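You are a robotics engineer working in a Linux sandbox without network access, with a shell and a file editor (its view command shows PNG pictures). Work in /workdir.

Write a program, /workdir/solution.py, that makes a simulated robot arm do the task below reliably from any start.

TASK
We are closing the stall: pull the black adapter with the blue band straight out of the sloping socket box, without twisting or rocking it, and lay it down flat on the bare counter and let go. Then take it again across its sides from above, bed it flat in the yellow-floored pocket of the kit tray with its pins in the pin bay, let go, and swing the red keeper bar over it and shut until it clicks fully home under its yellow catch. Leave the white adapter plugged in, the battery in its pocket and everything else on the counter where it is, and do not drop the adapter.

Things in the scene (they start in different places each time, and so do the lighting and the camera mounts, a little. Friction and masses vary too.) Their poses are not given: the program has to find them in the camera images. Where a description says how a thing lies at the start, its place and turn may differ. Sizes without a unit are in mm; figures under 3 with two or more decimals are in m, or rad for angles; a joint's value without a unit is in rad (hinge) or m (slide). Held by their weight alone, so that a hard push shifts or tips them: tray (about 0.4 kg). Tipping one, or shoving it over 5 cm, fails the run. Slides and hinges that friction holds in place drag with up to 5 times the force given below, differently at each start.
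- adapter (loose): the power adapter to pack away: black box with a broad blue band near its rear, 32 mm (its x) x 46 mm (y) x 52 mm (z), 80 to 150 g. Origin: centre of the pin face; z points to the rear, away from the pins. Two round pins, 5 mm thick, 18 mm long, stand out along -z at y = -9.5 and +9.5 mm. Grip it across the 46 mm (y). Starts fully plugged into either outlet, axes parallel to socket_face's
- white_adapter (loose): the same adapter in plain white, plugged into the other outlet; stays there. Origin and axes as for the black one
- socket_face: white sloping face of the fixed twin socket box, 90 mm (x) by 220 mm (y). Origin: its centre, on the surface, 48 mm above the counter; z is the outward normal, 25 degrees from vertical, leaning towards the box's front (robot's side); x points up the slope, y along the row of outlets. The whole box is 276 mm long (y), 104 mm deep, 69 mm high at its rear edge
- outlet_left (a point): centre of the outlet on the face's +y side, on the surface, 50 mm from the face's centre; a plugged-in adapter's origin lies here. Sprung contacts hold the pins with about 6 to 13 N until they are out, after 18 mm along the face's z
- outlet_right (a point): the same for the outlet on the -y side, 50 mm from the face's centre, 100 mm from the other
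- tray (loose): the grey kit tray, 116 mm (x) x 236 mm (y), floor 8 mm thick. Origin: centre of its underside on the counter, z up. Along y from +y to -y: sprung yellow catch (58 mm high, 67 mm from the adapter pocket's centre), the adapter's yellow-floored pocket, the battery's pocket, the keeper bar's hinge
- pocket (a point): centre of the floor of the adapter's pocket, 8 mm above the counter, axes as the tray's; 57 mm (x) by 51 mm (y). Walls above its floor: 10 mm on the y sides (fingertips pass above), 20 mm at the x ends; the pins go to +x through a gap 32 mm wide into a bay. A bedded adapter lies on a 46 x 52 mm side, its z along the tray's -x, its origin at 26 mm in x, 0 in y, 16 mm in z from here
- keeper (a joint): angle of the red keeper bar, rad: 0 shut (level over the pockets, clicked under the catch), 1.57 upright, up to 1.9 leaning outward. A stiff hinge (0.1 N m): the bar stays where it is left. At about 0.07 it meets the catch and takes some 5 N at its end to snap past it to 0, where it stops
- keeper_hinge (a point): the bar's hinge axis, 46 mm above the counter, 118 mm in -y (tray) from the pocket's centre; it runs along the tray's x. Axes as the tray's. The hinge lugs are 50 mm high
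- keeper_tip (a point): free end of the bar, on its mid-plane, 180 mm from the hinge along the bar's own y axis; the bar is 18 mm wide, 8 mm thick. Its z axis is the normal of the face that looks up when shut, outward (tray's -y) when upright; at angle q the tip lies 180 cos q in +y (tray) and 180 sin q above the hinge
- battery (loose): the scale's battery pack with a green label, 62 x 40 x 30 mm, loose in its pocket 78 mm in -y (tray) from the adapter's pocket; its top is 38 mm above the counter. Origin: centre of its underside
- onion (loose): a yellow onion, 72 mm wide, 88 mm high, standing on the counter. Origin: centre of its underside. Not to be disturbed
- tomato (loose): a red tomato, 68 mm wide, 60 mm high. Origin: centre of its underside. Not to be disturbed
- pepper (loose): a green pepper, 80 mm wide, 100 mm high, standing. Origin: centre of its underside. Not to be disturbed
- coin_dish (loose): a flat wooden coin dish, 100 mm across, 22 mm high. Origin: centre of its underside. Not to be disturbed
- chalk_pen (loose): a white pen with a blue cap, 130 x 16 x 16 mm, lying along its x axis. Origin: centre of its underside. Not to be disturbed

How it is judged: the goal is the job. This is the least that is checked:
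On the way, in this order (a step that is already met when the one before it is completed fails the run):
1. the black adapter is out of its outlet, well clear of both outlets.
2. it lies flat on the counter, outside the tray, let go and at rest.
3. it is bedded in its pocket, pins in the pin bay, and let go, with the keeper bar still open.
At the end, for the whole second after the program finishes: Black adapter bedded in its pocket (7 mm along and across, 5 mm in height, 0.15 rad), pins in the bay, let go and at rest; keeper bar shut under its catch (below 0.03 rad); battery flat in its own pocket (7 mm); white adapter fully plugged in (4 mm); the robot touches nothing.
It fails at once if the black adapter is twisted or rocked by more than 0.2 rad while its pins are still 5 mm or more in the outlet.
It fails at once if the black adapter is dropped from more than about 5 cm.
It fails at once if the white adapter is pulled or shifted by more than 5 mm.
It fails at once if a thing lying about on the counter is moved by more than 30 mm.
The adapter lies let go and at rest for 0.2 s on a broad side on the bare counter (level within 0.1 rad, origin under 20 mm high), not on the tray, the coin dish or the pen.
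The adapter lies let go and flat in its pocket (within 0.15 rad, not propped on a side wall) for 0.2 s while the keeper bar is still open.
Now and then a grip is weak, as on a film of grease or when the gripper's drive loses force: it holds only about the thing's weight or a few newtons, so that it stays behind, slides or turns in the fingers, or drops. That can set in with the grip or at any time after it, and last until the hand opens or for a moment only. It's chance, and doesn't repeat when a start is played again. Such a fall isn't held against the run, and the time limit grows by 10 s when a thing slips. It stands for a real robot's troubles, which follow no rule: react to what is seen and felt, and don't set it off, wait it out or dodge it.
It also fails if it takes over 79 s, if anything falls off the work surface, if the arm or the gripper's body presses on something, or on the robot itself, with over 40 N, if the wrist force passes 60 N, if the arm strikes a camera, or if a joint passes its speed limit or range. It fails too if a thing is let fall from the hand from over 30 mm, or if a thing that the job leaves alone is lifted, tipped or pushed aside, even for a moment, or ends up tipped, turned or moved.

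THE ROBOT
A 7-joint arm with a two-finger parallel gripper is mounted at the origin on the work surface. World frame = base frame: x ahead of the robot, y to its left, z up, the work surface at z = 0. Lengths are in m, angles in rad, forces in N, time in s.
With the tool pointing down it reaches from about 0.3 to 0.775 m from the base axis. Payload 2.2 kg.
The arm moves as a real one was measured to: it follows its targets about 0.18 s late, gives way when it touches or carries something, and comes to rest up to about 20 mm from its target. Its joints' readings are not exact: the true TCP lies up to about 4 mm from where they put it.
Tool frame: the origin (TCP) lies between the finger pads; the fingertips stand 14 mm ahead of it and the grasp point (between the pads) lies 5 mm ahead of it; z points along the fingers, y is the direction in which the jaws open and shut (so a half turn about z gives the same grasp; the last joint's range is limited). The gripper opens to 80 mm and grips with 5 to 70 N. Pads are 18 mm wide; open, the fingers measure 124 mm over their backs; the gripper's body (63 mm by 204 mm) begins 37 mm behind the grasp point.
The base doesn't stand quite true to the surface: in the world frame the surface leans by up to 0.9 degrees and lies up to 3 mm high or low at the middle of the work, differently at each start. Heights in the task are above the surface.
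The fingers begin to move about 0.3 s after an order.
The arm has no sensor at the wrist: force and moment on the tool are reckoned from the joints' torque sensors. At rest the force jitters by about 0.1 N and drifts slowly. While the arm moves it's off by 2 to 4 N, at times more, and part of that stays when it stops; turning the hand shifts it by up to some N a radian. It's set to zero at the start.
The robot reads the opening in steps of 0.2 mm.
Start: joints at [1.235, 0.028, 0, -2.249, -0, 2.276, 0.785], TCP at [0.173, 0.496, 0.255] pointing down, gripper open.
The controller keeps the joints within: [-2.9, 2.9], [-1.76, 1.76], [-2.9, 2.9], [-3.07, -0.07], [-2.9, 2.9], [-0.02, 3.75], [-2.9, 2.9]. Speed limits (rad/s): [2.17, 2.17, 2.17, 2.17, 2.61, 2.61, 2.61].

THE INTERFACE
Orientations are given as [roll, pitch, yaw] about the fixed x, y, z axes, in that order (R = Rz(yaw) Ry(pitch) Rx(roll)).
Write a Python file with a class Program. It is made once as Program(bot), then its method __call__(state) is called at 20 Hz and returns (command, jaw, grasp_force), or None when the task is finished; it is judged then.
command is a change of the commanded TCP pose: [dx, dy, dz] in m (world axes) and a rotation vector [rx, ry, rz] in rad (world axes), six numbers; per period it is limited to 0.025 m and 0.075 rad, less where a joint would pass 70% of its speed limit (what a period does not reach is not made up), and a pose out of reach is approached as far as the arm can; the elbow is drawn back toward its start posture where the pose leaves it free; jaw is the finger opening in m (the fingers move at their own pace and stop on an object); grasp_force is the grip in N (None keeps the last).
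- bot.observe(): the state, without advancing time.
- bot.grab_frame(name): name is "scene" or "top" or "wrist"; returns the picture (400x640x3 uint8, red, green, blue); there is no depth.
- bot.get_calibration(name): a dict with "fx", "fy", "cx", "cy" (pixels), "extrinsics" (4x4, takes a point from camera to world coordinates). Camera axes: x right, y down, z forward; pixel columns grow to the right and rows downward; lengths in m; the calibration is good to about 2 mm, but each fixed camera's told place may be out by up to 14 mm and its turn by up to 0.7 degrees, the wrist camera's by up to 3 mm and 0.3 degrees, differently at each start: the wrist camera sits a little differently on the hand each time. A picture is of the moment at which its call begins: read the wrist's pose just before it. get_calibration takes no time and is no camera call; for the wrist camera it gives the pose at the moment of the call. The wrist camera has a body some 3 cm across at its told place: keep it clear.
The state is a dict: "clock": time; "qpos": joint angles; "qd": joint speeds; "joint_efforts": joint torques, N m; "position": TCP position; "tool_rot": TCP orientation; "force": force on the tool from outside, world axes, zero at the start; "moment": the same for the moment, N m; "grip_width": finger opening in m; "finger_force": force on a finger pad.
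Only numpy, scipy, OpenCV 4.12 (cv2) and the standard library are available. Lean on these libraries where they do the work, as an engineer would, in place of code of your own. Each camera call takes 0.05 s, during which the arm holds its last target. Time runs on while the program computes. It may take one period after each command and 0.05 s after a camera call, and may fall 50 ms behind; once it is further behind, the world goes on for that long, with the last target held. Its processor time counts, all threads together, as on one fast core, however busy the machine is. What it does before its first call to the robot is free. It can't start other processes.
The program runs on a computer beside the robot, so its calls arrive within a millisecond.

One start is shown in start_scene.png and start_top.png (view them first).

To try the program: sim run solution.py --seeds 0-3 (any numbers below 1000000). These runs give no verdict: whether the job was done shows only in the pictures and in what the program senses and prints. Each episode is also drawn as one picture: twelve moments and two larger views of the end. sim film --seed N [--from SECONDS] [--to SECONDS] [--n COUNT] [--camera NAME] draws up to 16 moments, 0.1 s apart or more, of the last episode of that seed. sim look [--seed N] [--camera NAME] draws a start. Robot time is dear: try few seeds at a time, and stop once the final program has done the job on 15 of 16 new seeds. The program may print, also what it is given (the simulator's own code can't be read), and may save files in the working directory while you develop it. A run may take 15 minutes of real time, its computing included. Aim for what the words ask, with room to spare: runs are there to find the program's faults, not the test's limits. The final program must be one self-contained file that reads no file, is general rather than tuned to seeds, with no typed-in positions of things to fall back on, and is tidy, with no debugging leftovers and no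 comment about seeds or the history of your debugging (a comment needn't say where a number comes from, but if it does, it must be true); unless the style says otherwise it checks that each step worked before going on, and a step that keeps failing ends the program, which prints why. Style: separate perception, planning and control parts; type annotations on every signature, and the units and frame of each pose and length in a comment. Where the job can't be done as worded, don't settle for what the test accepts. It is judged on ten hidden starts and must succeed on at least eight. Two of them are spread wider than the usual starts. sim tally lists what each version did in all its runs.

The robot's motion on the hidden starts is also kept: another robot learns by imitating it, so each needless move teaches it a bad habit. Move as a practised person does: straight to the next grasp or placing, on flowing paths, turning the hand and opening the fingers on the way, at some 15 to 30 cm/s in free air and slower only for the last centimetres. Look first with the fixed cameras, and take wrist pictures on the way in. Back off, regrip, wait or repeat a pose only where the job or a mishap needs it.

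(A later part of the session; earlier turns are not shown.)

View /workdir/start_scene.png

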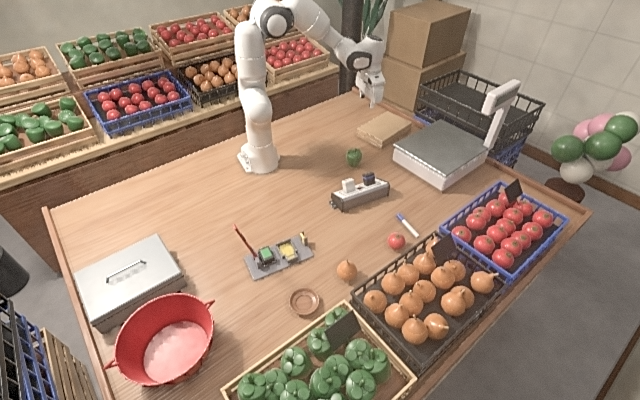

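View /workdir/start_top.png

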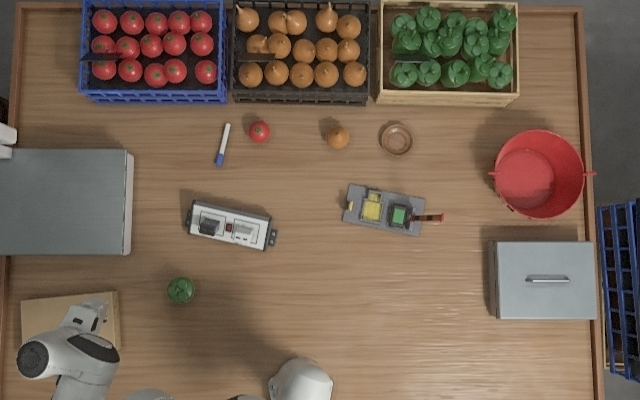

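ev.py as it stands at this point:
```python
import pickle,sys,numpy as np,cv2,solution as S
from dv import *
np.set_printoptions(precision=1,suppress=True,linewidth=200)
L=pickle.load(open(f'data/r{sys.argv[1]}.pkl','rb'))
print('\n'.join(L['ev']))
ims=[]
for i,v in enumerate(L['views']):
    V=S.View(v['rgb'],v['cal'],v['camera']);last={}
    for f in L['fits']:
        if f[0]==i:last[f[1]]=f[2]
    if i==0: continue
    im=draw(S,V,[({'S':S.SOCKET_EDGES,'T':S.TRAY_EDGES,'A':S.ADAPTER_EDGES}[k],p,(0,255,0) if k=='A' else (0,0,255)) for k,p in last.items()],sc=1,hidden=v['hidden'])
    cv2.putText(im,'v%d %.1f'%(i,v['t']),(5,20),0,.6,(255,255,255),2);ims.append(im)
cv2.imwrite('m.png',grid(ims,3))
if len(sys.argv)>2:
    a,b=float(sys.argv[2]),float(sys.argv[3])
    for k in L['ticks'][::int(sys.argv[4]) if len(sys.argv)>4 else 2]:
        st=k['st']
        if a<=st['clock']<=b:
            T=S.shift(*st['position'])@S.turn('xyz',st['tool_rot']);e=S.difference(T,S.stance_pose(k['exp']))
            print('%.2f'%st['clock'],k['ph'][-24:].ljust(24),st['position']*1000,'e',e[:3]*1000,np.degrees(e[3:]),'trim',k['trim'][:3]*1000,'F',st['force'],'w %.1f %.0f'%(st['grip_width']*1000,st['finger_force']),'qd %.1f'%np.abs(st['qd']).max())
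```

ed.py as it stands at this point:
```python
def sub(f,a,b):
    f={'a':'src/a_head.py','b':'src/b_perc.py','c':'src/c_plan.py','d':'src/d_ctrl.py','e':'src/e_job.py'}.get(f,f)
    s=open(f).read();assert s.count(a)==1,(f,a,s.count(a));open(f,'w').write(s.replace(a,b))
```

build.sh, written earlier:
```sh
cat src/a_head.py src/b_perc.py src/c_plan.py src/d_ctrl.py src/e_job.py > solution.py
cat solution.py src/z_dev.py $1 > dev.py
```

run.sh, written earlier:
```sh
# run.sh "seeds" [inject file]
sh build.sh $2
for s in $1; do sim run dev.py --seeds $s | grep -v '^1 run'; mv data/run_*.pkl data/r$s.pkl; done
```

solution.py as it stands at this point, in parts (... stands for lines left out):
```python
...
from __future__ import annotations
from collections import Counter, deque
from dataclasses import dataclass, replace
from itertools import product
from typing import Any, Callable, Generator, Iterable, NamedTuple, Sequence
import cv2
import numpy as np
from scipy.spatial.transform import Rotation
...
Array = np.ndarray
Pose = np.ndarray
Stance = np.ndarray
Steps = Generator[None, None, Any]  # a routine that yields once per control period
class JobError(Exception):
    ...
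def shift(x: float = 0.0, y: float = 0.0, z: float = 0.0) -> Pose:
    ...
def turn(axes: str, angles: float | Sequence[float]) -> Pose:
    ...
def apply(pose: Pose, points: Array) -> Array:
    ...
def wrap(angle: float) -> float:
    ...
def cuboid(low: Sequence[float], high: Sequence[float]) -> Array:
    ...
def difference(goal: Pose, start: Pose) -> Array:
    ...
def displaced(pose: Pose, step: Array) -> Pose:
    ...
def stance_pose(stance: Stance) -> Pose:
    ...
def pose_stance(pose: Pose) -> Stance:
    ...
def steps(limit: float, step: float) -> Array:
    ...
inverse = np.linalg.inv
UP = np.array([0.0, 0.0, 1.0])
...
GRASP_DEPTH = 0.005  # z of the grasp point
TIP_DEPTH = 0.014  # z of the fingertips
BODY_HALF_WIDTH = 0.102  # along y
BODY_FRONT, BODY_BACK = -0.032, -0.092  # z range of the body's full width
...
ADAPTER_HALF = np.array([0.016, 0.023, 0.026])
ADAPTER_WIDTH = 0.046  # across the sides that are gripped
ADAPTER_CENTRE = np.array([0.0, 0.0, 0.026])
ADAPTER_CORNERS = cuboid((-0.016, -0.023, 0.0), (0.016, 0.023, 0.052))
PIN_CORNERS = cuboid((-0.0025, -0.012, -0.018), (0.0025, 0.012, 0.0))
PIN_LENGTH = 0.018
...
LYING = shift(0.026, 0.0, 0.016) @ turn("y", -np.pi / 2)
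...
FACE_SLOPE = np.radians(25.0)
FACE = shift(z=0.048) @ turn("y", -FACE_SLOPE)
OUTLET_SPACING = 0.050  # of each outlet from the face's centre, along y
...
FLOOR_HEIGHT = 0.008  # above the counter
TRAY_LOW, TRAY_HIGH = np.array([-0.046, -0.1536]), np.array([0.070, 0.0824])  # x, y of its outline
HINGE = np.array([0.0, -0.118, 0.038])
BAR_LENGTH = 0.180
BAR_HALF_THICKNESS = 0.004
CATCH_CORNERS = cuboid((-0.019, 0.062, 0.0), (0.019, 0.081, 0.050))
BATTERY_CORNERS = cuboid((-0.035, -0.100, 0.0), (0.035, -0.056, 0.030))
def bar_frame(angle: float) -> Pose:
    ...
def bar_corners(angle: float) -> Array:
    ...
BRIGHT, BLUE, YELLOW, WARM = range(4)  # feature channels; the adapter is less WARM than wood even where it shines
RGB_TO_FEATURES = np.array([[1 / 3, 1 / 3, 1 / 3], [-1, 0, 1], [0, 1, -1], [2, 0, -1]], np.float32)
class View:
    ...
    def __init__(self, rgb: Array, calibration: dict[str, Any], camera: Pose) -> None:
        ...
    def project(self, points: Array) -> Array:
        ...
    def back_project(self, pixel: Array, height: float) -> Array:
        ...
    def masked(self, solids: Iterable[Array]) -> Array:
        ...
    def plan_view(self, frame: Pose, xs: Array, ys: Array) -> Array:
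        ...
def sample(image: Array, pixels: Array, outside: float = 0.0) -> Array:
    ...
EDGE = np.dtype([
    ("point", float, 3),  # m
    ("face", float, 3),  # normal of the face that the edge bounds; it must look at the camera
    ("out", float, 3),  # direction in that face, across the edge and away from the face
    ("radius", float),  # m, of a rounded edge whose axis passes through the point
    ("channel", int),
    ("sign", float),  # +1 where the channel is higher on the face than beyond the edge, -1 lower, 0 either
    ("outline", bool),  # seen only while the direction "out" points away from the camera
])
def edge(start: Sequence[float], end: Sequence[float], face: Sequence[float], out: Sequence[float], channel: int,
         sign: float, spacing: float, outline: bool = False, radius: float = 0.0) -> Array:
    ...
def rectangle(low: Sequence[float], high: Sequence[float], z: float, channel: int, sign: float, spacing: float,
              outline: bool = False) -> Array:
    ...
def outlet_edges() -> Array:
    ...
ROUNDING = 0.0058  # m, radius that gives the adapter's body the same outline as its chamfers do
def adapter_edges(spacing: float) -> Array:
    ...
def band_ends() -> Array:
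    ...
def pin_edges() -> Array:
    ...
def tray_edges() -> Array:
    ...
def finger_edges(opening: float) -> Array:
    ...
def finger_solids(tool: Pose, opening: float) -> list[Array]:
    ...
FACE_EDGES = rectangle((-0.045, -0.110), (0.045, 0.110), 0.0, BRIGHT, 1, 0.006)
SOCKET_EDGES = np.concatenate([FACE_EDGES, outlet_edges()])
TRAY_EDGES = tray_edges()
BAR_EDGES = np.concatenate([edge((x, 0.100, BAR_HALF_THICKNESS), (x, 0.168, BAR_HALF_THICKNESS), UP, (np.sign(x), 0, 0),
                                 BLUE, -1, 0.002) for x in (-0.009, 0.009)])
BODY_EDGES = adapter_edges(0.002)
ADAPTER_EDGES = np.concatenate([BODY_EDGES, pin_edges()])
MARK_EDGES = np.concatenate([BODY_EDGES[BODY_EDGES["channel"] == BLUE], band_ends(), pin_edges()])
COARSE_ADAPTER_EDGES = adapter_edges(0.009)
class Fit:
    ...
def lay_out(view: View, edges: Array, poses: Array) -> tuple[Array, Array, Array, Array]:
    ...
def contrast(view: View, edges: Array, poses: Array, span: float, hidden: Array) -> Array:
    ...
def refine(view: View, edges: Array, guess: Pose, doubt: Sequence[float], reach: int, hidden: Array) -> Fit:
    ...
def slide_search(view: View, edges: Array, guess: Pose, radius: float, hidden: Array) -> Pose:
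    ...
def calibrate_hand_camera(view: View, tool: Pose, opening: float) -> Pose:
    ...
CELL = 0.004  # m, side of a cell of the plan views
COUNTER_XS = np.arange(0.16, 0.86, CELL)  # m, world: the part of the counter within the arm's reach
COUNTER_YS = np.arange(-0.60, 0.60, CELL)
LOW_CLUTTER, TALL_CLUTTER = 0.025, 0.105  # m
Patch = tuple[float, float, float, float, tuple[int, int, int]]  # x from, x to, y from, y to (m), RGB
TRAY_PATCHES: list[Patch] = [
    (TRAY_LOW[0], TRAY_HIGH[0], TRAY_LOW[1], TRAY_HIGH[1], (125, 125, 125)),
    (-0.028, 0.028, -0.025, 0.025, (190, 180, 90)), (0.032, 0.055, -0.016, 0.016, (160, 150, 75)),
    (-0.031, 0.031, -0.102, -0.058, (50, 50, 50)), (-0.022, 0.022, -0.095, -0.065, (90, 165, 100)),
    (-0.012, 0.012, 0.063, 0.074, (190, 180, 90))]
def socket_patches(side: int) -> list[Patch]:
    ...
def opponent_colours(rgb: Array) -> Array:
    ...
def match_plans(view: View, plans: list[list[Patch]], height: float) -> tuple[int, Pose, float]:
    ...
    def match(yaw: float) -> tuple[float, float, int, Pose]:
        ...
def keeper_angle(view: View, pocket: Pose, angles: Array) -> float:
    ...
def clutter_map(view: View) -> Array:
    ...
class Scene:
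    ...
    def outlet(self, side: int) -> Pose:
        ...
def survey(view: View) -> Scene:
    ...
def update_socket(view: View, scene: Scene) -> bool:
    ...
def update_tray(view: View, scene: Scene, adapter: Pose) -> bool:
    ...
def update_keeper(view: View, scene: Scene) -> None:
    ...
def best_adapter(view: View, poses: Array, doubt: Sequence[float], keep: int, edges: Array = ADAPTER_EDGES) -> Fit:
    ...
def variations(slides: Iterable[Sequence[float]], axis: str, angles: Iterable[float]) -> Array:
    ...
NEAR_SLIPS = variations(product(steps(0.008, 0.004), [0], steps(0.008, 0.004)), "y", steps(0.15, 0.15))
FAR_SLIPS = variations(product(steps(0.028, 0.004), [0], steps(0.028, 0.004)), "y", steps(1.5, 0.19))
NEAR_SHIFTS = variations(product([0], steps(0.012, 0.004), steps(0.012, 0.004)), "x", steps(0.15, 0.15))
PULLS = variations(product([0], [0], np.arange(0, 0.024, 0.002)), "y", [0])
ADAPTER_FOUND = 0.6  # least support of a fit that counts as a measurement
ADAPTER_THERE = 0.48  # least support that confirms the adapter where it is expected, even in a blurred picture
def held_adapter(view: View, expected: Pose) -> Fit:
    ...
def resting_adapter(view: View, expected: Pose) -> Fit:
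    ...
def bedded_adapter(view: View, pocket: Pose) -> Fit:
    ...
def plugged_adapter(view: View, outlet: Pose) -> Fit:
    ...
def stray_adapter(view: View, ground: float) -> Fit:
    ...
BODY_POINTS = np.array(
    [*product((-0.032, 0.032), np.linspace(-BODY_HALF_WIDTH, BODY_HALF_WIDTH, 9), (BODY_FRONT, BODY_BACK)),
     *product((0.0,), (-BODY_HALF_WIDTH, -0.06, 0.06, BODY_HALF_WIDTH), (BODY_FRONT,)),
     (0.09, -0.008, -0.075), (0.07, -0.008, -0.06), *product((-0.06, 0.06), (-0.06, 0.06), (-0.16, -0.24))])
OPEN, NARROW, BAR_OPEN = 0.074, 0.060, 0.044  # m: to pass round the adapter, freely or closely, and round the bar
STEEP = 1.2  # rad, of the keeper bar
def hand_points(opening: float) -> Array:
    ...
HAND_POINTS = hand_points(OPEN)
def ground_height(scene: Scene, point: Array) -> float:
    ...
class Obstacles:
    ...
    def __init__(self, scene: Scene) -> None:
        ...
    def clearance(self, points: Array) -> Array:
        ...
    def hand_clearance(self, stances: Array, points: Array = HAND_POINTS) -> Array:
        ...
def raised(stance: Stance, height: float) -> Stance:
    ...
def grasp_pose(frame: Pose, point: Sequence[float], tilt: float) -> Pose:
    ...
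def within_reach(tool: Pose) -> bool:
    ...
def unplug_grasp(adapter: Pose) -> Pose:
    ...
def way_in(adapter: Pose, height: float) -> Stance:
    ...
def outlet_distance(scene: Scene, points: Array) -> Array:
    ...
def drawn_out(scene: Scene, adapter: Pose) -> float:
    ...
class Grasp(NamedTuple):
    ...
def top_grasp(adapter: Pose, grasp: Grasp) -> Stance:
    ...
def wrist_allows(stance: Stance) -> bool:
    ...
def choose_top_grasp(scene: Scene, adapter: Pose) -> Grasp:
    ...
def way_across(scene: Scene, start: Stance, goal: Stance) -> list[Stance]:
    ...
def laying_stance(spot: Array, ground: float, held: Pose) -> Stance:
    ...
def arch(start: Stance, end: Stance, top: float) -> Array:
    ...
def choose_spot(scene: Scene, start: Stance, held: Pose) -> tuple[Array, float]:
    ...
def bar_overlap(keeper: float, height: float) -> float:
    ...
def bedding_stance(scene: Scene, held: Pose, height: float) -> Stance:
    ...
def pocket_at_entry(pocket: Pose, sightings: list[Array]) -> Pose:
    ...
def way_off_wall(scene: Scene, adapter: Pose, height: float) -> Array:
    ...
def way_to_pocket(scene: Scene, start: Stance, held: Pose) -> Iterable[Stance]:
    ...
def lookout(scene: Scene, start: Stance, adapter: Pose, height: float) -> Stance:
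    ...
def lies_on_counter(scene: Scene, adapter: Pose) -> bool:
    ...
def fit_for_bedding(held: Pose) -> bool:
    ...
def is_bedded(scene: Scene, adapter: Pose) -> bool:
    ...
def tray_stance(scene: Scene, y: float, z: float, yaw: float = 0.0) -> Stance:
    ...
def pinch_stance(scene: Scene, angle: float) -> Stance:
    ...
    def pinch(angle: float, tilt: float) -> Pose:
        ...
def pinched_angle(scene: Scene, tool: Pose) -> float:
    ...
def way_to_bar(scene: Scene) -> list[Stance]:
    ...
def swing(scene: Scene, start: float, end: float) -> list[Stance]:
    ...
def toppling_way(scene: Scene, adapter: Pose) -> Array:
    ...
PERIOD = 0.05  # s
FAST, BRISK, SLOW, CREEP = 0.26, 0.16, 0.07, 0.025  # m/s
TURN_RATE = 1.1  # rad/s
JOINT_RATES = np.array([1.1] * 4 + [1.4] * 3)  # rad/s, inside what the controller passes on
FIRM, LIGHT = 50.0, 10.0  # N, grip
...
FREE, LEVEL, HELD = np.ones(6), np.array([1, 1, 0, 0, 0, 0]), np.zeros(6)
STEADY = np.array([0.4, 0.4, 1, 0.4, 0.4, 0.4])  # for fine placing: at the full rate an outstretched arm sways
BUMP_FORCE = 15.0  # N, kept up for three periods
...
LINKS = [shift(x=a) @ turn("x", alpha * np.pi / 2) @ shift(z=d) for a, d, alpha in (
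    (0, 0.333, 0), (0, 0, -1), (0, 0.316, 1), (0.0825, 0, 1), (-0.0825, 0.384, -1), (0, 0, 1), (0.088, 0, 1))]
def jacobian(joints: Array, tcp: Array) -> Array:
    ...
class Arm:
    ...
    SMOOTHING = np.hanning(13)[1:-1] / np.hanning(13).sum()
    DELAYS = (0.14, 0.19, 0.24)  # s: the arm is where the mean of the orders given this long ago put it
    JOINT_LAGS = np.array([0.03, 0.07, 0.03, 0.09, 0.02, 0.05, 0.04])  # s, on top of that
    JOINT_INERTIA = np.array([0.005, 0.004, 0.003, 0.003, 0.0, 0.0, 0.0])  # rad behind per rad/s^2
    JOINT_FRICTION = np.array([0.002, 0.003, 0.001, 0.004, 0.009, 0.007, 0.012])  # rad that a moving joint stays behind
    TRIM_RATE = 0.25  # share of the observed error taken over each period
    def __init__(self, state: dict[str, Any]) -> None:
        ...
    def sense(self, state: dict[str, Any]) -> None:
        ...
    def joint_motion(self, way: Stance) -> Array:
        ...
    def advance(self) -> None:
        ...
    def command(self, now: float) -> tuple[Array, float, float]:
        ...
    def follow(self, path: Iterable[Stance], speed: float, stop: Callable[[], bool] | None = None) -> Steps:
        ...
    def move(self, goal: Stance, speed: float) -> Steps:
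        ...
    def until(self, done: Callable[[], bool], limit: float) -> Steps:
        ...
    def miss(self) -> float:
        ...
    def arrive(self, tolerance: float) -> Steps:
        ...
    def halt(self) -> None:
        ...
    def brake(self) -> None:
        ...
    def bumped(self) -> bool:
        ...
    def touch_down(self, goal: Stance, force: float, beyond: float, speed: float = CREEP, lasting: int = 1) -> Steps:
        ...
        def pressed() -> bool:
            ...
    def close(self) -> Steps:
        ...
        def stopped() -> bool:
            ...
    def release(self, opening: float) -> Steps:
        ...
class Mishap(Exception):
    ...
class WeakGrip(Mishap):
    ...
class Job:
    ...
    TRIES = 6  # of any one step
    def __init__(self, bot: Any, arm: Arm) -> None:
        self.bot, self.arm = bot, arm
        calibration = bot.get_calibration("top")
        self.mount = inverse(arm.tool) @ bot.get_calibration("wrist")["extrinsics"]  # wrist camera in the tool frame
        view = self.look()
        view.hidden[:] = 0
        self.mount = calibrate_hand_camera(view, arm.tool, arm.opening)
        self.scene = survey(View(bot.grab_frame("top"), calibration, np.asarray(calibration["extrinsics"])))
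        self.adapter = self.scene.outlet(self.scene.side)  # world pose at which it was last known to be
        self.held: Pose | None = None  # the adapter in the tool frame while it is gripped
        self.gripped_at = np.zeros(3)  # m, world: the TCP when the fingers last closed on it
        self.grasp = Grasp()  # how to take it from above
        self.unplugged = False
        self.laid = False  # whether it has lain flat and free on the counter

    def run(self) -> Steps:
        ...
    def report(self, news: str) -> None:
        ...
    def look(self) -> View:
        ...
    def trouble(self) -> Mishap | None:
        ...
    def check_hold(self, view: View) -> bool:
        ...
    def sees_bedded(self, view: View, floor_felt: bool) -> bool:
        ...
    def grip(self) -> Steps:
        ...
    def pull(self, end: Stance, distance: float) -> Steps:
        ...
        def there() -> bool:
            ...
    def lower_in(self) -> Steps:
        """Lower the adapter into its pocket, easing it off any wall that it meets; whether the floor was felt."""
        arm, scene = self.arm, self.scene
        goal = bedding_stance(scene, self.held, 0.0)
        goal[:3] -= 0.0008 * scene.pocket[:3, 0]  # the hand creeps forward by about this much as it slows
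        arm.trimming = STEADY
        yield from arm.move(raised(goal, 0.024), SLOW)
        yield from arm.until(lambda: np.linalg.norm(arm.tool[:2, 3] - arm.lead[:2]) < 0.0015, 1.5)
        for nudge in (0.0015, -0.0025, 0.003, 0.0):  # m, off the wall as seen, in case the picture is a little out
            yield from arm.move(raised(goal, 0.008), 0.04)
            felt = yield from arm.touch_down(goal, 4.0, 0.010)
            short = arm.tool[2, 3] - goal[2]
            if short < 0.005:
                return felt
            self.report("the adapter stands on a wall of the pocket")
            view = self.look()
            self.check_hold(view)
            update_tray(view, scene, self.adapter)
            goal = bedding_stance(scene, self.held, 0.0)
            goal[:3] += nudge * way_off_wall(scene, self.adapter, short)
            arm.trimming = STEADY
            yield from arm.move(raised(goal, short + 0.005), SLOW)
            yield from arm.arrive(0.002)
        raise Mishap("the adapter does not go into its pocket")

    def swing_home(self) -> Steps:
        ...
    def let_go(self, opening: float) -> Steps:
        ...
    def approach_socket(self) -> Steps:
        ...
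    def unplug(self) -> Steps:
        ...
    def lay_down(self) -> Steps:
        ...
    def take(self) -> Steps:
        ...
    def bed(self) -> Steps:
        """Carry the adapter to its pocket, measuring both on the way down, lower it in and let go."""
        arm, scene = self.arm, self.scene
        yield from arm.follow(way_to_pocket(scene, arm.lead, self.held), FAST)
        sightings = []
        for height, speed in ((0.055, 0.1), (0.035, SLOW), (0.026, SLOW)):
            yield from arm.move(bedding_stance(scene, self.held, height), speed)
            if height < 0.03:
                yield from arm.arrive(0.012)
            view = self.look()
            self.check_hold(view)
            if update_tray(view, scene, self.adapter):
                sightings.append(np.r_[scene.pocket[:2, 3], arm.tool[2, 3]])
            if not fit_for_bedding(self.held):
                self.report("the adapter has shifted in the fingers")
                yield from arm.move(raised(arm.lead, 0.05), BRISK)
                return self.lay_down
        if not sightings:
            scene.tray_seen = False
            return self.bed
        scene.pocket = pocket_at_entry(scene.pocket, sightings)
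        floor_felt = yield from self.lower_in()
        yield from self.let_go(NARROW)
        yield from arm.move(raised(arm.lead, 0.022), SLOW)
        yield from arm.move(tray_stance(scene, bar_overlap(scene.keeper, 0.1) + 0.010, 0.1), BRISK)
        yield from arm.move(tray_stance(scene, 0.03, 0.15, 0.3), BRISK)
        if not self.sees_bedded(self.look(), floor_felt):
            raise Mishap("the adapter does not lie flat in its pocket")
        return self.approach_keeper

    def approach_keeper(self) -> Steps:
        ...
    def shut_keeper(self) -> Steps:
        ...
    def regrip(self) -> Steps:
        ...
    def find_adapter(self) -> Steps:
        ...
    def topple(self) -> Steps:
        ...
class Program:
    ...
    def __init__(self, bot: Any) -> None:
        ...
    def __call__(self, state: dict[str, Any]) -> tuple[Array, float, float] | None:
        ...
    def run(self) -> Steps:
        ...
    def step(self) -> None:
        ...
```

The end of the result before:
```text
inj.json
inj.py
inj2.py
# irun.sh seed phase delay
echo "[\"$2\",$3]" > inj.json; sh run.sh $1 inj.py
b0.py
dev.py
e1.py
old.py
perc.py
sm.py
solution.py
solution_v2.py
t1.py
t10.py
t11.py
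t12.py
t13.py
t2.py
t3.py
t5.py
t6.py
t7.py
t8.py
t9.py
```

```bash
cd /workdir && cat inj2.py; cat > inj3.py <<'E'
_pe=pocket_at_entry
def pocket_at_entry(p,s): return _pe(p,s)@shift(*_OFF)
E
(echo "_OFF=(0.004,0)"; cat inj3.py) > i_a.py; (echo "_OFF=(0,-0.004)"; cat inj3.py) > i_b.py
sh run.sh 106 i_a.py; python3 ev.py 106 14.2 18.5 2 | grep -v "^[0-9]\.\|^1[012]\."
```

```text

_pe=parallax_error
def parallax_error(*a):
    r=_pe(*a);print('parallax',r);return r+np.array([0,-0.0042,0])
seed 106: ran (31.42 s, 0.62 s of it while the program computed)
  peaks (forces smoothed over 0.04 s; joint_speed as a share of its limit): {'wrist_N': 25.15, 'joint_speed': 0.6}
  printed:
    15.2 s: the adapter stands on a wall of the pocket
    17.6 s: the adapter stands on a wall of the pocket
    19.7 s: the adapter stands on a wall of the pocket
    Done: the adapter is packed and the keeper bar is shut.
seed 106 drawn, picture: /workdir/pics/film_71_106.png
13.47 v8 held_adapter 11ms sup 0.78 n 71 [ 1.7 -0.  13.4] zaxis [-1.    -0.002  0.014]
13.47 v8 update_tray 66ms True sup 0.78 n 175 [ 494.5 -279.8    4.6] [0.  0.  5.7]
13.95 v9 held_adapter 10ms sup 0.81 n 74 [ 1.6 -0.  13.5] zaxis [-1.    -0.003  0.005]
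13.95 v9 update_tray 15ms True sup 0.78 n 149 [ 495.3 -279.     4.6] [-0.1  0.1  5.7]
14.35 v10 held_adapter 11ms sup 0.84 n 77 [ 1.6  0.  13.5] zaxis [-1.    -0.004  0.002]
14.35 v10 update_tray 19ms True sup 0.71 n 116 [ 495.8 -278.4    4.9] [-0.3  0.1  5.7]
15.25 v11 held_adapter 15ms sup 0.71 n 65 [ 1.6 -0.  13.5] zaxis [-1.    -0.004  0.015]
15.25 v11 update_tray 19ms False sup 0.41 n 56 [ 500.1 -277.2    4.9] [-0.3  0.1  5.7]
17.55 v12 held_adapter 196ms sup 0.61 n 56 [ 0.9  0.3 13.9] zaxis [-1.    -0.004 -0.029]
17.55 v12 update_tray 15ms False sup 0.38 n 50 [ 500.1 -277.2    4.9] [-0.3  0.1  5.7]
19.74 v13 held_adapter 9ms sup 0.73 n 66 [ 1.4  0.  13.6] zaxis [-1.    -0.004  0.004]
19.74 v13 update_tray 12ms False sup 0.35 n 41 [ 500.1 -277.2    4.9] [-0.3  0.1  5.7]
23.29 v14 update_tray 57ms True sup 0.82 n 129 [ 495.8 -278.5    4.9] [-0.3  0.3  5.7]
23.29 v14 bedded_adapter 22ms sup 0.75 n 72 [ 494.9 -278.2   21. ] zaxis [-0.996 -0.092  0.018]
23.29 == ['approach_keeper']
24.62 == ['shut_keeper']
29.92 v15 update_tray 41ms True sup 0.89 n 82 [ 502.2 -278.2    5.5] [-0.3  0.2  5.7]
29.92 v15 update_keeper 0ms -0.003
29.92 == []
14.20 bed/arrive/until         [ 493.1 -276.6   80.5] e [0.2 0.2 2.3] [-0.   0.1  0. ] trim [ 7.5 -3.4 -0.1] F [ 1.  -1.7  0.3] w 45.6 50 qd 0.2
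14.30 bed/arrive/until         [ 493.2 -277.9   73.4] e [ 0.1 -0.1  1.6] [ 0.  -0.  -0.2] trim [ 7.4 -3.3 -0.7] F [ 1.5 -3.1 -1. ] w 45.6 50 qd 0.2
14.45 bed/lower_in/until       [ 493.7 -278.6   64.4] e [0.3 0.1 0.3] [ 0.1 -0.1 -0.1] trim [ 7.4 -3.3 -0.7] F [ 1.7 -1.9  0.8] w 45.6 50 qd 0.1
14.55 bed/lower_in/until       [ 494.3 -278.6   61. ] e [ 0.7  0.3 -1.5] [ 0.2 -0.2 -0.1] trim [ 7.3 -3.4 -0.4] F [ 1.9 -2.2  0.7] w 45.6 50 qd 0.1
14.65 bed/lower_in/until       [ 495.5 -278.1   59.8] e [ 1.3  0.7 -0.3] [ 0.3 -0.2 -0.1] trim [ 7.1 -3.5 -0.3] F [ 1.9 -2.5  1. ] w 45.6 50 qd 0.1
14.75 bed/lower_in/move/follow [ 497.4 -277.1   59.8] e [2.  1.3 0.4] [ 0.4 -0.4 -0.2] trim [ 6.8 -3.7 -0.4] F [ 2.2 -3.3  0.4] w 45.6 50 qd 0.1
14.85 bed/lower_in/move/follow [ 499.2 -275.7   60.2] e [2.6 2.1 1.3] [ 0.5 -0.5 -0.3] trim [ 6.4 -4.  -0.8] F [ 3.2 -4.1 -0.1] w 45.6 50 qd 0.1
14.95 bed/lower_in/move/follow [ 500.1 -274.9   60.2] e [2.5 2.5 1.7] [ 0.5 -0.4 -0.3] trim [ 6.  -4.4 -1.4] F [ 3.2 -3.6 -0.2] w 45.6 50 qd 0.1
15.05 bed/lower_in/move/follow [ 499.8 -275.1   59.4] e [1.9 2.3 1.4] [ 0.4 -0.3 -0.3] trim [ 5.7 -4.8 -1.8] F [ 3.5 -3.4 -0.2] w 45.6 50 qd 0.1
15.15 wer_in/touch_down/follow [ 499.  -275.7   57.4] e [1.1 1.6 0.8] [ 0.3 -0.2 -0.2] trim [ 5.5 -5.  -2. ] F [ 3.8 -2.5  0.7] w 45.6 50 qd 0.1
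15.25 bed/lower_in/move/follow [ 498.1 -276.4   54.2] e [0.3 1.  0.2] [ 0.3 -0.1 -0.2] trim [ 5.5 -5.2 -2. ] F [ 1.4 -1.3 11.3] w 45.6 50 qd 0.1
15.40 ed/lower_in/arrive/until [ 499.6 -277.7   54.3] e [ 1.8 -0.4  5.9] [ 0.2 -0.5 -0.1] trim [ 5.2 -5.1 -4.1] F [ 2.4 -1.1  4. ] w 45.6 50 qd 0.0
15.50 ed/lower_in/arrive/until [ 500.1 -278.    54.6] e [ 1.9 -1.6  0.3] [-0.  -0.5 -0.1] trim [ 4.9 -4.9 -4.6] F [ 2.2 -1.8  1.3] w 45.6 50 qd 0.1
15.60 ed/lower_in/arrive/until [ 500.7 -277.8   54.9] e [ 2.  -1.2 -0.4] [-0.3 -0.5  0. ] trim [ 4.6 -4.7 -4. ] F [ 2.7 -2.3  0.3] w 45.6 50 qd 0.1
15.70 ed/lower_in/arrive/until [ 501.3 -277.3   55.2] e [ 2.  -0.6 -1.6] [-0.4 -0.5  0.2] trim [ 4.3 -4.6 -3.6] F [ 2.8 -2.5 -1.4] w 45.6 50 qd 0.1
15.80 ed/lower_in/arrive/until [ 501.8 -276.8   55.6] e [ 1.9  0.2 -2.7] [-0.5 -0.4  0.4] trim [ 4.  -4.6 -2.8] F [ 2.7 -2.4 -1.8] w 45.6 50 qd 0.1
15.90 ed/lower_in/arrive/until [ 502.  -276.6   55.8] e [ 1.7  0.5 -3.3] [-0.4 -0.3  0.4] trim [ 3.7 -4.7 -1.8] F [ 2.5 -2.6 -1.8] w 45.6 50 qd 0.1
16.00 ed/lower_in/arrive/until [ 501.8 -276.8   55.8] e [ 1.5  0.3 -3.4] [-0.4 -0.2  0.4] trim [ 3.5 -4.8 -0.8] F [ 2.7 -2.4 -2. ] w 45.6 50 qd 0.0
16.10 ed/lower_in/arrive/until [ 501.5 -277.4   55.8] e [ 1.2 -0.2 -3.4] [-0.3 -0.2  0.3] trim [ 3.3 -4.7  0.1] F [ 2.9 -2.  -1.8] w 45.6 50 qd 0.1
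16.20 ed/lower_in/arrive/until [ 501.2 -278.    55.8] e [ 0.9 -0.8 -3.4] [-0.3 -0.1  0.2] trim [ 3.2 -4.6  1.1] F [ 3.3 -1.9 -1.5] w 45.6 50 qd 0.1
16.30 ed/lower_in/arrive/until [ 501.  -278.3   55.8] e [ 0.6 -1.2 -3.4] [-0.2 -0.   0.1] trim [ 3.1 -4.4  2. ] F [ 3.5 -2.1 -1.2] w 45.6 50 qd 0.0
16.40 ed/lower_in/arrive/until [ 500.8 -278.4   55.7] e [ 0.4 -1.3 -3.5] [-0.1  0.   0.1] trim [ 3.  -4.2  3. ] F [ 3.7 -2.2 -1. ] w 45.6 50 qd 0.0
16.50 ed/lower_in/arrive/until [ 500.7 -278.2   55.6] e [ 0.3 -1.  -3.6] [-0.1  0.1  0.1] trim [ 3.  -4.1  4.1] F [ 3.8 -2.5 -0.6] w 45.6 50 qd 0.0
16.60 ed/lower_in/arrive/until [ 500.6 -277.8   55.6] e [ 0.3 -0.6 -3.6] [-0.   0.2  0.1] trim [ 2.9 -4.   5.1] F [ 3.7 -2.6 -0.7] w 45.6 50 qd 0.0
16.70 ed/lower_in/arrive/until [ 500.6 -277.4   55.9] e [ 0.3 -0.3 -3.3] [0.  0.2 0.1] trim [ 2.9 -3.9  6.1] F [ 3.5 -2.6 -1.3] w 45.6 50 qd 0.0
16.80 ed/lower_in/arrive/until [ 500.7 -277.2   56.6] e [ 0.4 -0.  -2.6] [0.1 0.2 0.1] trim [ 2.8 -3.9  6.8] F [ 3.  -3.  -1.8] w 45.6 50 qd 0.0
16.90 bed/lower_in/move/follow [ 500.8 -277.1   57.4] e [ 0.4  0.  -1.8] [0.1 0.2 0. ] trim [ 2.8 -3.9  7.2] F [ 2.8 -2.4 -1.8] w 45.6 50 qd 0.0
17.00 bed/lower_in/move/follow [ 500.9 -277.2   58. ] e [ 0.5 -0.1 -1.1] [0.1 0.2 0. ] trim [ 2.7 -3.9  7.5] F [ 2.8 -2.5 -1.8] w 45.6 50 qd 0.0
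17.10 bed/lower_in/move/follow [ 501.  -277.4   58.6] e [ 0.7 -0.3 -0.6] [0.1 0.2 0. ] trim [ 2.6 -3.9  7.6] F [ 2.8 -2.2 -2. ] w 45.6 50 qd 0.0
17.20 bed/lower_in/move/follow [ 501.  -277.5   58.6] e [ 0.7 -0.4 -0.2] [0.1 0.2 0. ] trim [ 2.5 -3.8  7.7] F [ 2.8 -1.9 -2.1] w 45.6 50 qd 0.0
17.30 wer_in/touch_down/follow [ 501.  -277.4   58.5] e [ 0.6 -0.3  1. ] [0.2 0.2 0. ] trim [ 2.4 -3.8  7.3] F [ 2.9 -1.9 -1.9] w 45.6 50 qd 0.0
17.40 wer_in/touch_down/follow [ 500.8 -277.3   58. ] e [ 0.5 -0.1  3.3] [ 0.2  0.2 -0. ] trim [ 2.3 -3.7  6.2] F [ 3.1 -2.2 -1.5] w 45.6 50 qd 0.0
17.50 wer_in/touch_down/follow [ 500.2 -276.9   56.4] e [-0.2  0.3  5.2] [ 0.4  0.3 -0. ] trim [ 2.3 -3.8  4.6] F [ 3.3 -2.3 -0.3] w 45.6 50 qd 0.0
17.84 ed/lower_in/arrive/until [ 500.9 -277.9   54.8] e [ 0.5 -0.8 11.3] [ 0.3 -0.1 -0.1] trim [ 2.3 -3.7  1.1] F [ 1.8 -1.4  5. ] w 45.6 50 qd 0.0
17.94 ed/lower_in/arrive/until [ 500.9 -277.9   55. ] e [ 0.6 -0.8 11.4] [ 0.3 -0.1 -0.1] trim [ 2.2 -3.6 -1.5] F [ 2.8 -2.   1.6] w 45.6 50 qd 0.0
18.04 ed/lower_in/arrive/until [ 501.  -278.    54.9] e [ 1.1 -1.2 -0.7] [ 0.3  0.1 -0.2] trim [ 2.  -3.4 -0.4] F [ 2.2 -1.4  2.2] w 45.6 50 qd 0.1
18.14 ed/lower_in/arrive/until [ 501.9 -278.4   54.9] e [ 1.6 -1.7 -2. ] [ 0.2  0.2 -0.3] trim [ 1.8 -3.1  0.2] F [ 2.4 -1.   0.4] w 45.6 50 qd 0.1
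18.24 ed/lower_in/arrive/until [ 503.2 -278.9   55.1] e [ 2.4 -2.2 -3.6] [ 0.1  0.3 -0.4] trim [ 1.4 -2.8  1.2] F [ 1.7 -1.  -0.2] w 45.6 50 qd 0.1
18.34 ed/lower_in/arrive/until [ 504.3 -279.2   55.2] e [ 3.1 -2.5 -4.7] [ 0.   0.4 -0.5] trim [ 0.9 -2.4  2.7] F [ 1.5 -0.8 -0.3] w 45.6 50 qd 0.1
18.44 ed/lower_in/arrive/until [ 504.9 -279.2   55.6] e [ 3.6 -2.5 -4.8] [ 0.   0.4 -0.5] trim [ 0.4 -2.   4. ] F [ 1.7 -0.6 -0.3] w 45.6 50 qd 0.0
```

```bash
cd /workdir && cat > e2.py <<'E'
from ed import sub
sub('e','''        goal = bedding_stance(scene, self.held, 0.0)
        goal[:3] -= 0.0008 * scene.pocket[:3, 0]  # the hand creeps forward by about this much as it slows
        arm.trimming = STEADY
        yield from arm.move(raised(goal, 0.024), SLOW)
        yield from arm.until(lambda: np.linalg.norm(arm.tool[:2, 3] - arm.lead[:2]) < 0.0015, 1.5)
        for nudge in (0.0015, -0.0025, 0.003, 0.0):  # m, off the wall as seen, in case the picture is a little out
            yield from arm.move(raised(goal, 0.008), 0.04)
''','''
        def lined_up() -> bool:
            miss = arm.lead[:3] - arm.tool[:3, 3]
            return bool(np.linalg.norm(miss[:2]) < 0.0015 and miss[2] < 0.009)

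        height, aside = 0.024, -0.0008 * scene.pocket[:3, 0]  # the hand creeps forward about this much as it slows
        for nudge in (0.001, -0.0025, 0.003, 0.0):  # m, for the next try: off the wall as seen, or the other way
            goal = bedding_stance(scene, self.held, 0.0) + np.r_[aside, 0, 0, 0]
            arm.trimming = STEADY
            yield from arm.move(raised(goal, height), SLOW)
            yield from arm.until(lined_up, 1.5)
            yield from arm.move(raised(goal, 0.008), 0.04)
''')
sub('e','''            view = self.look()
            self.check_hold(view)
            update_tray(view, scene, self.adapter)
            goal = bedding_stance(scene, self.held, 0.0)
            goal[:3] += nudge * way_off_wall(scene, self.adapter, short)
            arm.trimming = STEADY
            yield from arm.move(raised(goal, short + 0.005), SLOW)
            yield from arm.arrive(0.002)
''','''            scene.tray_seen = False
            update_tray(self.look(), scene, self.adapter)
            height, aside = short + 0.012, nudge * way_off_wall(scene, self.adapter, short)
''')
E
python3 e2.py; sh build.sh; cat > t16.py <<'E'
import pickle,numpy as np
from solution import *
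np.set_printoptions(precision=1,suppress=True)
L=pickle.load(open('data/r106.pkl','rb'));sc=Scene(**L['scene']);sc.keeper=float(L['ev'][0].split()[-1])
P=[f for f in L['fits'] if f[0]==10 and f[1]=='T'][-1][2]
for i in(11,12,13):
  v=L['views'][i];w=View(v['rgb'],v['cal'],v['camera']);w.hidden=v['hidden'];A=v['tool']@v['held']
  for off in((0,0),(.004,0),(-.003,0),(0,.003),(0,-.003),(.002,.002)):
    sc.pocket=P@shift(*off);sc.tray_seen=False;ok=update_tray(w,sc,A);print(i,off,ok,(inverse(P)@sc.pocket)[:3,3]*1000,apply(inverse(sc.pocket)@A,ADAPTER_CENTRE)*1000)
E
python3 t16.py
```

```text
11 (0, 0) True [0.2 0.5 0.3] [ 3.6  1.1 35.5]
11 (0.004, 0) True [0.2 0.5 0.2] [ 3.6  1.1 35.5]
11 (-0.003, 0) True [0.3 0.5 0.2] [ 3.6  1.1 35.6]
11 (0, 0.003) True [0.2 0.5 0.2] [ 3.6  1.1 35.6]
11 (0, -0.003) True [0.3 0.5 0.2] [ 3.6  1.1 35.6]
11 (0.002, 0.002) True [0.2 0.5 0.3] [ 3.6  1.1 35.5]
12 (0, 0) True [0.3 0.4 0.3] [ 4.8  0.7 36.4]
12 (0.004, 0) True [0.3 0.4 0.3] [ 4.8  0.7 36.4]
12 (-0.003, 0) True [0.3 0.4 0.3] [ 4.8  0.7 36.4]
12 (0, 0.003) True [0.3 0.4 0.2] [ 4.8  0.7 36.4]
12 (0, -0.003) True [0.3 0.4 0.3] [ 4.8  0.7 36.4]
12 (0.002, 0.002) True [0.3 0.4 0.2] [ 4.8  0.7 36.4]
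13 (0, 0) True [0.6 0.9 0.4] [ 4.   1.5 34.7]
13 (0.004, 0) True [0.6 0.9 0.4] [ 4.   1.5 34.7]
13 (-0.003, 0) True [0.6 0.9 0.3] [ 4.   1.5 34.8]
13 (0, 0.003) True [0.6 0.9 0.4] [ 4.   1.5 34.7]
13 (0, -0.003) True [0.6 0.9 0.3] [ 4.   1.5 34.8]
13 (0.002, 0.002) True [0.6 0.9 0.4] [ 4.   1.5 34.7]
```

```bash
cd /workdir && sh run.sh 106 i_a.py; python3 ev.py 106 15 17.8 2 | grep -v "^[0-9]\.\|^1[012]\." | cut -c1-150; sh run.sh 114 i_b.py;  python3 ev.py 114 15 17.8 2 | grep -v "^[0-9]\.\|^1[012]\." | cut -c1-150
```

```text
seed 106: ran (33.83 s, 0.38 s of it while the program computed)
  peaks (forces smoothed over 0.04 s; joint_speed as a share of its limit): {'wrist_N': 24.86, 'joint_speed': 0.58}
  printed:
    5.0 s: the adapter slips through the fingers and stays plugged in
    18.5 s: the adapter stands on a wall of the pocket
    20.9 s: the adapter stands on a wall of the pocket
    22.5 s: the adapter stands on a wall of the pocket
    Done: the adapter is packed and the keeper bar is shut.
seed 106 drawn, picture: /workdir/pics/film_72_106.png
13.53 == ['take']
13.83 v9 resting_adapter 11ms sup 0.79 n 128 [474.7 -95.7  14.6] zaxis [-0.217 -0.976  0.018]
15.38 == ['bed']
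16.78 v10 held_adapter 11ms sup 0.78 n 87 [ 1.9 -0.  17. ] zaxis [-1.    -0.001 -0.025]
16.78 v10 update_tray 51ms True sup 0.74 n 150 [ 494.7 -279.7    4.6] [-0.1  0.1  5.7]
17.18 v11 held_adapter 7ms sup 0.87 n 97 [ 1.8 -0.  17. ] zaxis [-1.    -0.001 -0.028]
17.18 v11 update_tray 15ms True sup 0.72 n 129 [ 495.3 -279.     4.5] [-0.2  0.1  5.7]
17.58 v12 held_adapter 10ms sup 0.88 n 98 [ 1.7 -0.  17.1] zaxis [-1.    -0.001 -0.03 ]
17.58 v12 update_tray 15ms True sup 0.77 n 119 [ 496.  -278.2    4.8] [-0.2  0.2  5.7]
18.48 v13 update_tray 47ms True sup 0.78 n 84 [ 496.1 -277.6    5.1] [-0.3  0.2  5.8]
20.88 v14 update_tray 54ms True sup 0.79 n 115 [ 496.3 -277.6    5.1] [-0.2  0.3  5.8]
22.48 v15 update_tray 48ms True sup 0.75 n 117 [ 496.3 -277.7    5.1] [-0.3  0.3  5.7]
25.73 v16 update_tray 48ms True sup 0.83 n 141 [ 495.7 -278.5    4.9] [-0.3  0.4  5.7]
25.73 v16 bedded_adapter 20ms sup 0.78 n 75 [ 496.3 -278.6   20.8] zaxis [-0.995 -0.094  0.026]
25.73 == ['approach_keeper']
27.03 == ['shut_keeper']
32.33 v17 update_tray 38ms True sup 0.91 n 89 [ 498.5 -279.8    5.6] [-0.4  0.3  5.5]
32.33 v17 update_keeper 3ms -0.010
32.33 == []
15.08 take/grip/close/until    [475.7 -96.8  28.8] e [ 1.1 -1.1 -1.3] [-0.  -0.1  0.1] trim [ 5.2 -1.4 -2. ] F [-0.2 -0.7  1.5] w 53.3 0 qd 0.1
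15.18 take/grip/close/until    [475.8 -96.5  28.7] e [ 1.1 -0.8 -1.4] [-0. -0.  0.] trim [ 4.9 -1.2 -1.6] F [-0.2 -0.7  1. ] w 45.6 50 qd 0.1
15.28 take/move/follow         [475.8 -96.3  28.7] e [ 1.2 -0.6 -1.4] [-0.1 -0.  -0. ] trim [ 4.6 -1.  -1.2] F [-0.8 -1.2  4.7] w 45.6 50 qd 0.1
15.38 bed/follow               [475.8 -96.3  28.7] e [ 1.2 -0.6 -1.4] [-0.1 -0.  -0.1] trim [ 4.2 -0.8 -0.8] F [-0.9 -1.1  4.2] w 45.6 50 qd 0.1
15.48 bed/follow               [475.9 -96.2  28.8] e [ 1.3 -0.5 -1.8] [-0.1 -0.  -0. ] trim [ 3.9 -0.7 -0.2] F [-0.4 -1.1  0.9] w 45.6 50 qd 0.1
15.58 bed/follow               [476.5 -95.7  29.8] e [ 1.8 -0.  -4. ] [-0.2 -0.  -0.1] trim [ 3.3 -0.7  1.2] F [-0.3 -1.4 -1.8] w 45.6 50 qd 0.1
15.68 bed/follow               [478.3 -94.7  36.4] e [ 3.6  1.4 -6.5] [-0.1 -0.  -0.3] trim [ 2.2 -1.2  3.5] F [ 0.3 -1.5 -3.8] w 45.6 50 qd 0.3
15.78 bed/follow               [481.5 -94.5  52. ] e [ 6.6  2.8 -7.3] [ 0.1  0.1 -0.3] trim [ 0.1 -2.2  5.7] F [-0.6 -0.  -4.5] w 45.6 50 qd 0.5
15.88 bed/follow               [484.2 -99.   75.6] e [ 9.   1.9 -5.1] [ 0.2  0.1 -0.2] trim [-2.6 -2.8  7.1] F [-0.2  0.9 -2.2] w 45.6 50 qd 0.6
15.98 bed/follow               [ 484.8 -109.2  101.4] e [ 8.9 -0.1 -0.5] [ 0.3  0.  -0.1] trim [-5.2 -2.8  6.8] F [ 1.2  0.  -1.4] w 45.6 50 qd 0.7
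16.08 bed/follow               [ 483.2 -123.8  122.1] e [ 5.9 -0.9  4.2] [ 0.3 -0.2 -0.2] trim [-6.7 -2.6  5.1] F [-0.1  2.   0.2] w 45.9 13 qd 0.7
16.18 bed/follow               [ 480.3 -142.9  134. ] e [ 1.2 -1.4  7.1] [ 0.3 -0.7 -0.2] trim [-6.7 -2.2  2.7] F [1.7 1.2 1.4] w 45.6 50 qd 0.7
16.28 bed/follow               [ 476.6 -164.1  136.9] e [-4.6 -2.1  6.7] [-0.  -0.6 -0.1] trim [-5.1 -1.5  0.8] F [ 1.8 -0.9  2. ] w 45.6 50 qd 0.7
16.38 bed/follow               [ 474.1 -184.9  136.5] e [-9.1 -2.1  5.9] [-0.3 -0.4  0.2] trim [-2.2 -0.9 -0.8] F [ 1.6 -0.6  0.8] w 45.6 50 qd 0.7
16.48 bed/follow               [ 475.  -204.8  134.9] e [-10.1  -1.2   4.6] [-0.5 -0.2  0.3] trim [ 0.8 -0.6 -2.1] F [ 1.  -0.4  1.4] w 45.6 50 qd 0.7
16.58 bed/move/follow          [ 478.8 -223.3  132.1] e [-8.4  0.4  2.8] [-0.4 -0.1  0.3] trim [ 3.1 -0.8 -2.8] F [1.4 0.5 1.9] w 45.6 50 qd 0.7
16.68 bed/move/follow          [ 483.1 -239.4  128. ] e [-5.7  1.9  0.6] [-0.2  0.   0.3] trim [ 4.6 -1.3 -2.9] F [ 1.9 -0.8 -1. ] w 45.6 50 qd 0.7
16.78 bed/move/follow          [ 486.5 -251.9  122.2] e [-3.7  2.6 -2.2] [-0.1  0.2  0.3] trim [ 5.5 -2.  -2.2] F [ 0.3 -1.1 -1.3] w 45.6 50 qd 0.8
16.98 bed/move/follow          [ 489.4 -263.9  109.3] e [-1.8  1.5 -7.7] [0.2 0.8 0.1] trim [ 6.1 -2.6  0.7] F [ 2.2 -1.2  1. ] w 45.6 50 qd 0.3
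17.08 bed/move/follow          [ 490.4 -266.5  104.4] e [-1.2  2.5 -5.6] [0.4 0.8 0.6] trim [ 6.3 -3.   2.5] F [ 2.7 -0.   0.9] w 45.6 50 qd 0.2
17.18 bed/move/follow          [ 491.  -270.6   99.2] e [-0.9  1.2 -2.5] [0.2 0.7 0.6] trim [ 6.6 -3.4  2.8] F [2.9 0.8 0.6] w 45.6 50 qd 0.2
17.33 bed/arrive/until         [ 491.1 -275.2   90.4] e [-1.  -0.3  1. ] [-0.   0.5  0.6] trim [ 6.9 -3.1  2.8] F [ 3.1 -0.1  1.1] w 45.6 50 qd 0.1
17.43 bed/arrive/until         [ 491.3 -277.    84.2] e [-1.  -0.6  2. ] [-0.1  0.3  0.5] trim [ 7.2 -2.8  2.5] F [ 4.  -1.5  1.7] w 45.6 50 qd 0.2
17.53 bed/arrive/until         [ 491.5 -278.    77.4] e [-0.8 -0.5  1.8] [-0.1  0.2  0.5] trim [ 7.4 -2.7  1.8] F [ 3.8 -1.9  1.2] w 45.6 50 qd 0.2
17.68 bed/lower_in/until       [ 492.4 -278.7   68.7] e [-0.4 -0.1  1.1] [-0.1  0.1  0.5] trim [ 7.5 -2.7  1.5] F [ 3.1 -2.3  2. ] w 45.6 50 qd 0.1
17.78 bed/lower_in/until       [ 493.1 -278.8   65.4] e [ 0.3 -0.  -0.5] [-0.   0.   0.4] trim [ 7.5 -2.7  1.6] F [ 2.6 -1.8  1.7] w 45.6 50 qd 0.1
seed 114: ran (29.1 s, 0.45 s of it while the program computed)
  peaks (forces smoothed over 0.04 s; joint_speed as a share of its limit): {'wrist_N': 24.71, 'joint_speed': 0.64}
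  printed:
    16.1 s: the adapter stands on a wall of the pocket
    Done: the adapter is packed and the keeper bar is shut.
seed 114 drawn, picture: /workdir/pics/film_73_114.png
13.47 v8 held_adapter 9ms sup 0.68 n 62 [ 1.4 -0.1 12.7] zaxis [-1.    -0.     0.003]
13.47 v8 update_tray 50ms True sup 0.82 n 149 [ 418.6 -265.6    6.2] [-0.2  0.1  9.9]
13.82 v9 held_adapter 10ms sup 0.71 n 65 [ 1.2 -0.  12.9] zaxis [-1.   -0.   -0.01]
13.82 v9 update_tray 15ms True sup 0.73 n 133 [ 419.3 -264.8    5.7] [-0.4  0.2  9.8]
14.18 v10 held_adapter 11ms sup 0.77 n 70 [ 1.3 -0.2 12.8] zaxis [-1.    -0.001 -0.001]
14.18 v10 update_tray 14ms True sup 0.76 n 118 [ 419.7 -264.4    6.1] [-0.7  0.3  9.9]
16.07 v11 update_tray 51ms True sup 0.82 n 116 [ 420.2 -263.6    6.4] [-0.8  0.5  9.9]
20.32 v12 update_tray 58ms True sup 0.80 n 135 [ 419.6 -264.7    6.1] [-1.   0.5  9.8]
20.32 v12 bedded_adapter 23ms sup 0.83 n 75 [ 417.5 -263.    22.5] zaxis [-0.986 -0.169  0.014]
20.32 == ['approach_keeper']
21.80 == ['shut_keeper']
27.55 v13 update_tray 49ms True sup 0.79 n 50 [ 422.8 -272.1    6.6] [-0.9  0.5 10.3]
27.55 v13 update_keeper 0ms 0.004
27.55 == []
15.07 bed/lower_in/until       [ 420.1 -266.1   58.8] e [ 1.3  1.8 -0.1] [ 0.2 -0.1  0.1] trim [ 5.4 -5.2 -5.6] F [-0.7 -2.3 -1.5] w 45.6 50 qd 0.1
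15.18 bed/lower_in/until       [ 419.7 -266.5   58.6] e [ 1.   1.4 -0.3] [ 0.2 -0.   0.1] trim [ 5.3 -5.4 -5.5] F [-0.6 -2.3 -1.5] w 45.6 50 qd 0.1
15.28 bed/lower_in/move/follow [ 419.4 -266.8   58.5] e [ 0.7  1.1 -0.5] [0.1 0.  0.1] trim [ 5.1 -5.6 -5.4] F [-0.6 -2.7 -1.7] w 45.6 50 qd 0.1
15.38 bed/lower_in/move/follow [ 419.2 -267.1   58.3] e [ 0.5  0.8 -0.7] [0.1 0.1 0.1] trim [ 5.1 -5.7 -5.2] F [-0.6 -2.5 -1.7] w 45.6 50 qd 0.1
15.47 bed/lower_in/move/follow [ 419.1 -267.3   58.1] e [ 0.4  0.6 -0.8] [0.1 0.1 0. ] trim [ 5.  -5.8 -5. ] F [-0.7 -2.7 -1.7] w 45.6 50 qd 0.1
15.57 bed/lower_in/move/follow [ 419.  -267.5   57.9] e [ 0.3  0.5 -0.6] [0.1 0.1 0. ] trim [ 5.  -5.9 -4.8] F [-0.5 -2.7 -1.7] w 45.6 50 qd 0.1
15.68 wer_in/touch_down/follow [ 419.1 -267.7   57.2] e [ 0.4  0.3 -0. ] [ 0.1  0.  -0. ] trim [ 4.9 -5.9 -4.9] F [-0.9 -2.8 -1.8] w 45.6 50 qd 0.1
15.78 wer_in/touch_down/follow [ 418.8 -267.9   55.1] e [ 0.1 -0.   0.6] [ 0.1 -0.1 -0.1] trim [ 4.9 -5.9 -5.1] F [-0.9 -3.3 -2. ] w 45.6 50 qd 0.1
15.88 wer_in/touch_down/follow [ 418.2 -268.3   51.8] e [-0.5 -0.4  0.9] [ 0.1 -0.1 -0.1] trim [ 5.  -5.8 -5.4] F [-1.2 -2.5 -2.1] w 45.6 50 qd 0.1
15.97 wer_in/touch_down/follow [ 417.8 -268.6   47.8] e [-1.  -0.7  0.7] [ 0.1 -0.2 -0.2] trim [ 5.1 -5.7 -5.6] F [-1.  -3.3 -1.3] w 45.6 50 qd 0.1
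16.07 bed/lower_in/move/follow [ 418.4 -269.1   45.4] e [-0.3 -1.2  1.7] [ 0.  -0.3 -0.2] trim [ 5.2 -5.6 -6. ] F [-1.5 -2.7  2.3] w 45.6 50 qd 0.1
16.27 bed/lower_in/move/follow [ 419.8 -269.6   45.3] e [ 1.  -1.6  6. ] [-0.  -0.6 -0.2] trim [ 5.  -5.3 -8.4] F [-2.7 -1.4  3. ] w 45.6 50 qd 0.0
16.38 bed/lower_in/until       [ 419.9 -269.6   45.4] e [ 1.5 -0.6 -0.2] [-0.1 -0.5 -0.1] trim [ 4.8 -5.1 -8.5] F [-2.4 -2.4  1. ] w 45.6 50 qd 0.1
16.48 bed/lower_in/until       [ 420.1 -269.3   45.3] e [ 1.7 -1.  -1.4] [-0.2 -0.4 -0.1] trim [ 4.5 -5.  -7.6] F [-2.6 -2.6  0.9] w 45.6 50 qd 0.1
16.57 bed/lower_in/until       [ 420.4 -268.9   45.4] e [ 1.8 -2.1 -4.3] [-0.3 -0.3 -0.2] trim [ 4.3 -4.7 -6.4] F [-2.3 -2.4 -0.1] w 45.6 50 qd 0.1
16.68 bed/lower_in/until       [ 420.4 -267.6   45.6] e [ 1.7 -2.7 -7.7] [-0.3 -0.1 -0.2] trim [ 4.  -4.2 -4. ] F [-2.6 -2.7 -2.3] w 45.6 50 qd 0.1
16.77 bed/lower_in/until       [ 420.3 -266.    46.2] e [  1.5  -2.6 -10.1] [-0.1  0.2 -0.1] trim [ 3.8 -3.8 -0.9] F [-2.8 -2.5 -3. ] w 45.6 50 qd 0.1
16.88 bed/lower_in/until       [ 420.8 -265.    47.7] e [ 1.9 -2.3 -9.8] [-0.   0.3 -0.1] trim [ 3.5 -3.5  1.8] F [-2.2 -2.1 -3.1] w 45.6 50 qd 0.1
16.98 bed/lower_in/until       [ 421.7 -264.6   50.3] e [ 2.7 -2.  -7.4] [-0.   0.3  0. ] trim [ 3.1 -3.2  3.8] F [-3.3 -1.6 -3.7] w 45.6 50 qd 0.1
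17.07 bed/lower_in/until       [ 421.8 -264.3   52.9] e [ 2.9 -1.7 -4.7] [ 0.   0.4 -0. ] trim [ 2.6 -2.9  5. ] F [-3.9 -1.8 -3.8] w 45.6 50 qd 0.1
17.18 bed/lower_in/until       [ 421.8 -264.3   55.2] e [ 2.9 -1.6 -2.5] [ 0.   0.4 -0. ] trim [ 2.2 -2.7  5.6] F [-4.1 -1.6 -2.9] w 45.6 50 qd 0.1
17.27 bed/lower_in/until       [ 422.3 -264.3   57.2] e [ 3.3 -1.6 -0.5] [-0.   0.3  0. ] trim [ 1.7 -2.4  5.6] F [-3.8 -1.5 -2.4] w 45.6 50 qd 0.0
17.38 bed/lower_in/until       [ 423.  -263.9   58.7] e [ 4.  -1.2  1.1] [-0.1  0.1  0.1] trim [ 1.1 -2.3  5.2] F [-3.6 -1.3 -2.6] w 45.6 50 qd 0.0
17.48 bed/lower_in/until       [ 423.  -263.4   59.5] e [ 4.1 -0.8  1.8] [-0.   0.   0.1] trim [ 0.4 -2.1  4.6] F [-3.7 -1.6 -2.4] w 45.6 50 qd 0.0
17.57 bed/lower_in/until       [ 422.4 -263.3   59.5] e [ 3.5 -0.6  1.9] [0.  0.  0.1] trim [-0.1 -2.   4.1] F [-3.  -1.8 -2.8] w 45.6 50 qd 0.0
17.68 bed/lower_in/until       [ 421.5 -263.4   59.1] e [ 2.6 -0.7  1.4] [0.1 0.1 0.1] trim [-0.5 -1.9  3.7] F [-2.9 -1.8 -2.7] w 45.6 50 qd 0.0
17.77 bed/lower_in/until       [ 420.6 -263.5   58.7] e [ 1.7 -0.9  1. ] [0.2 0.2 0. ] trim [-0.8 -1.8  3.4] F [-2.7 -1.4 -2.5] w 45.6 50 qd 0.0
```

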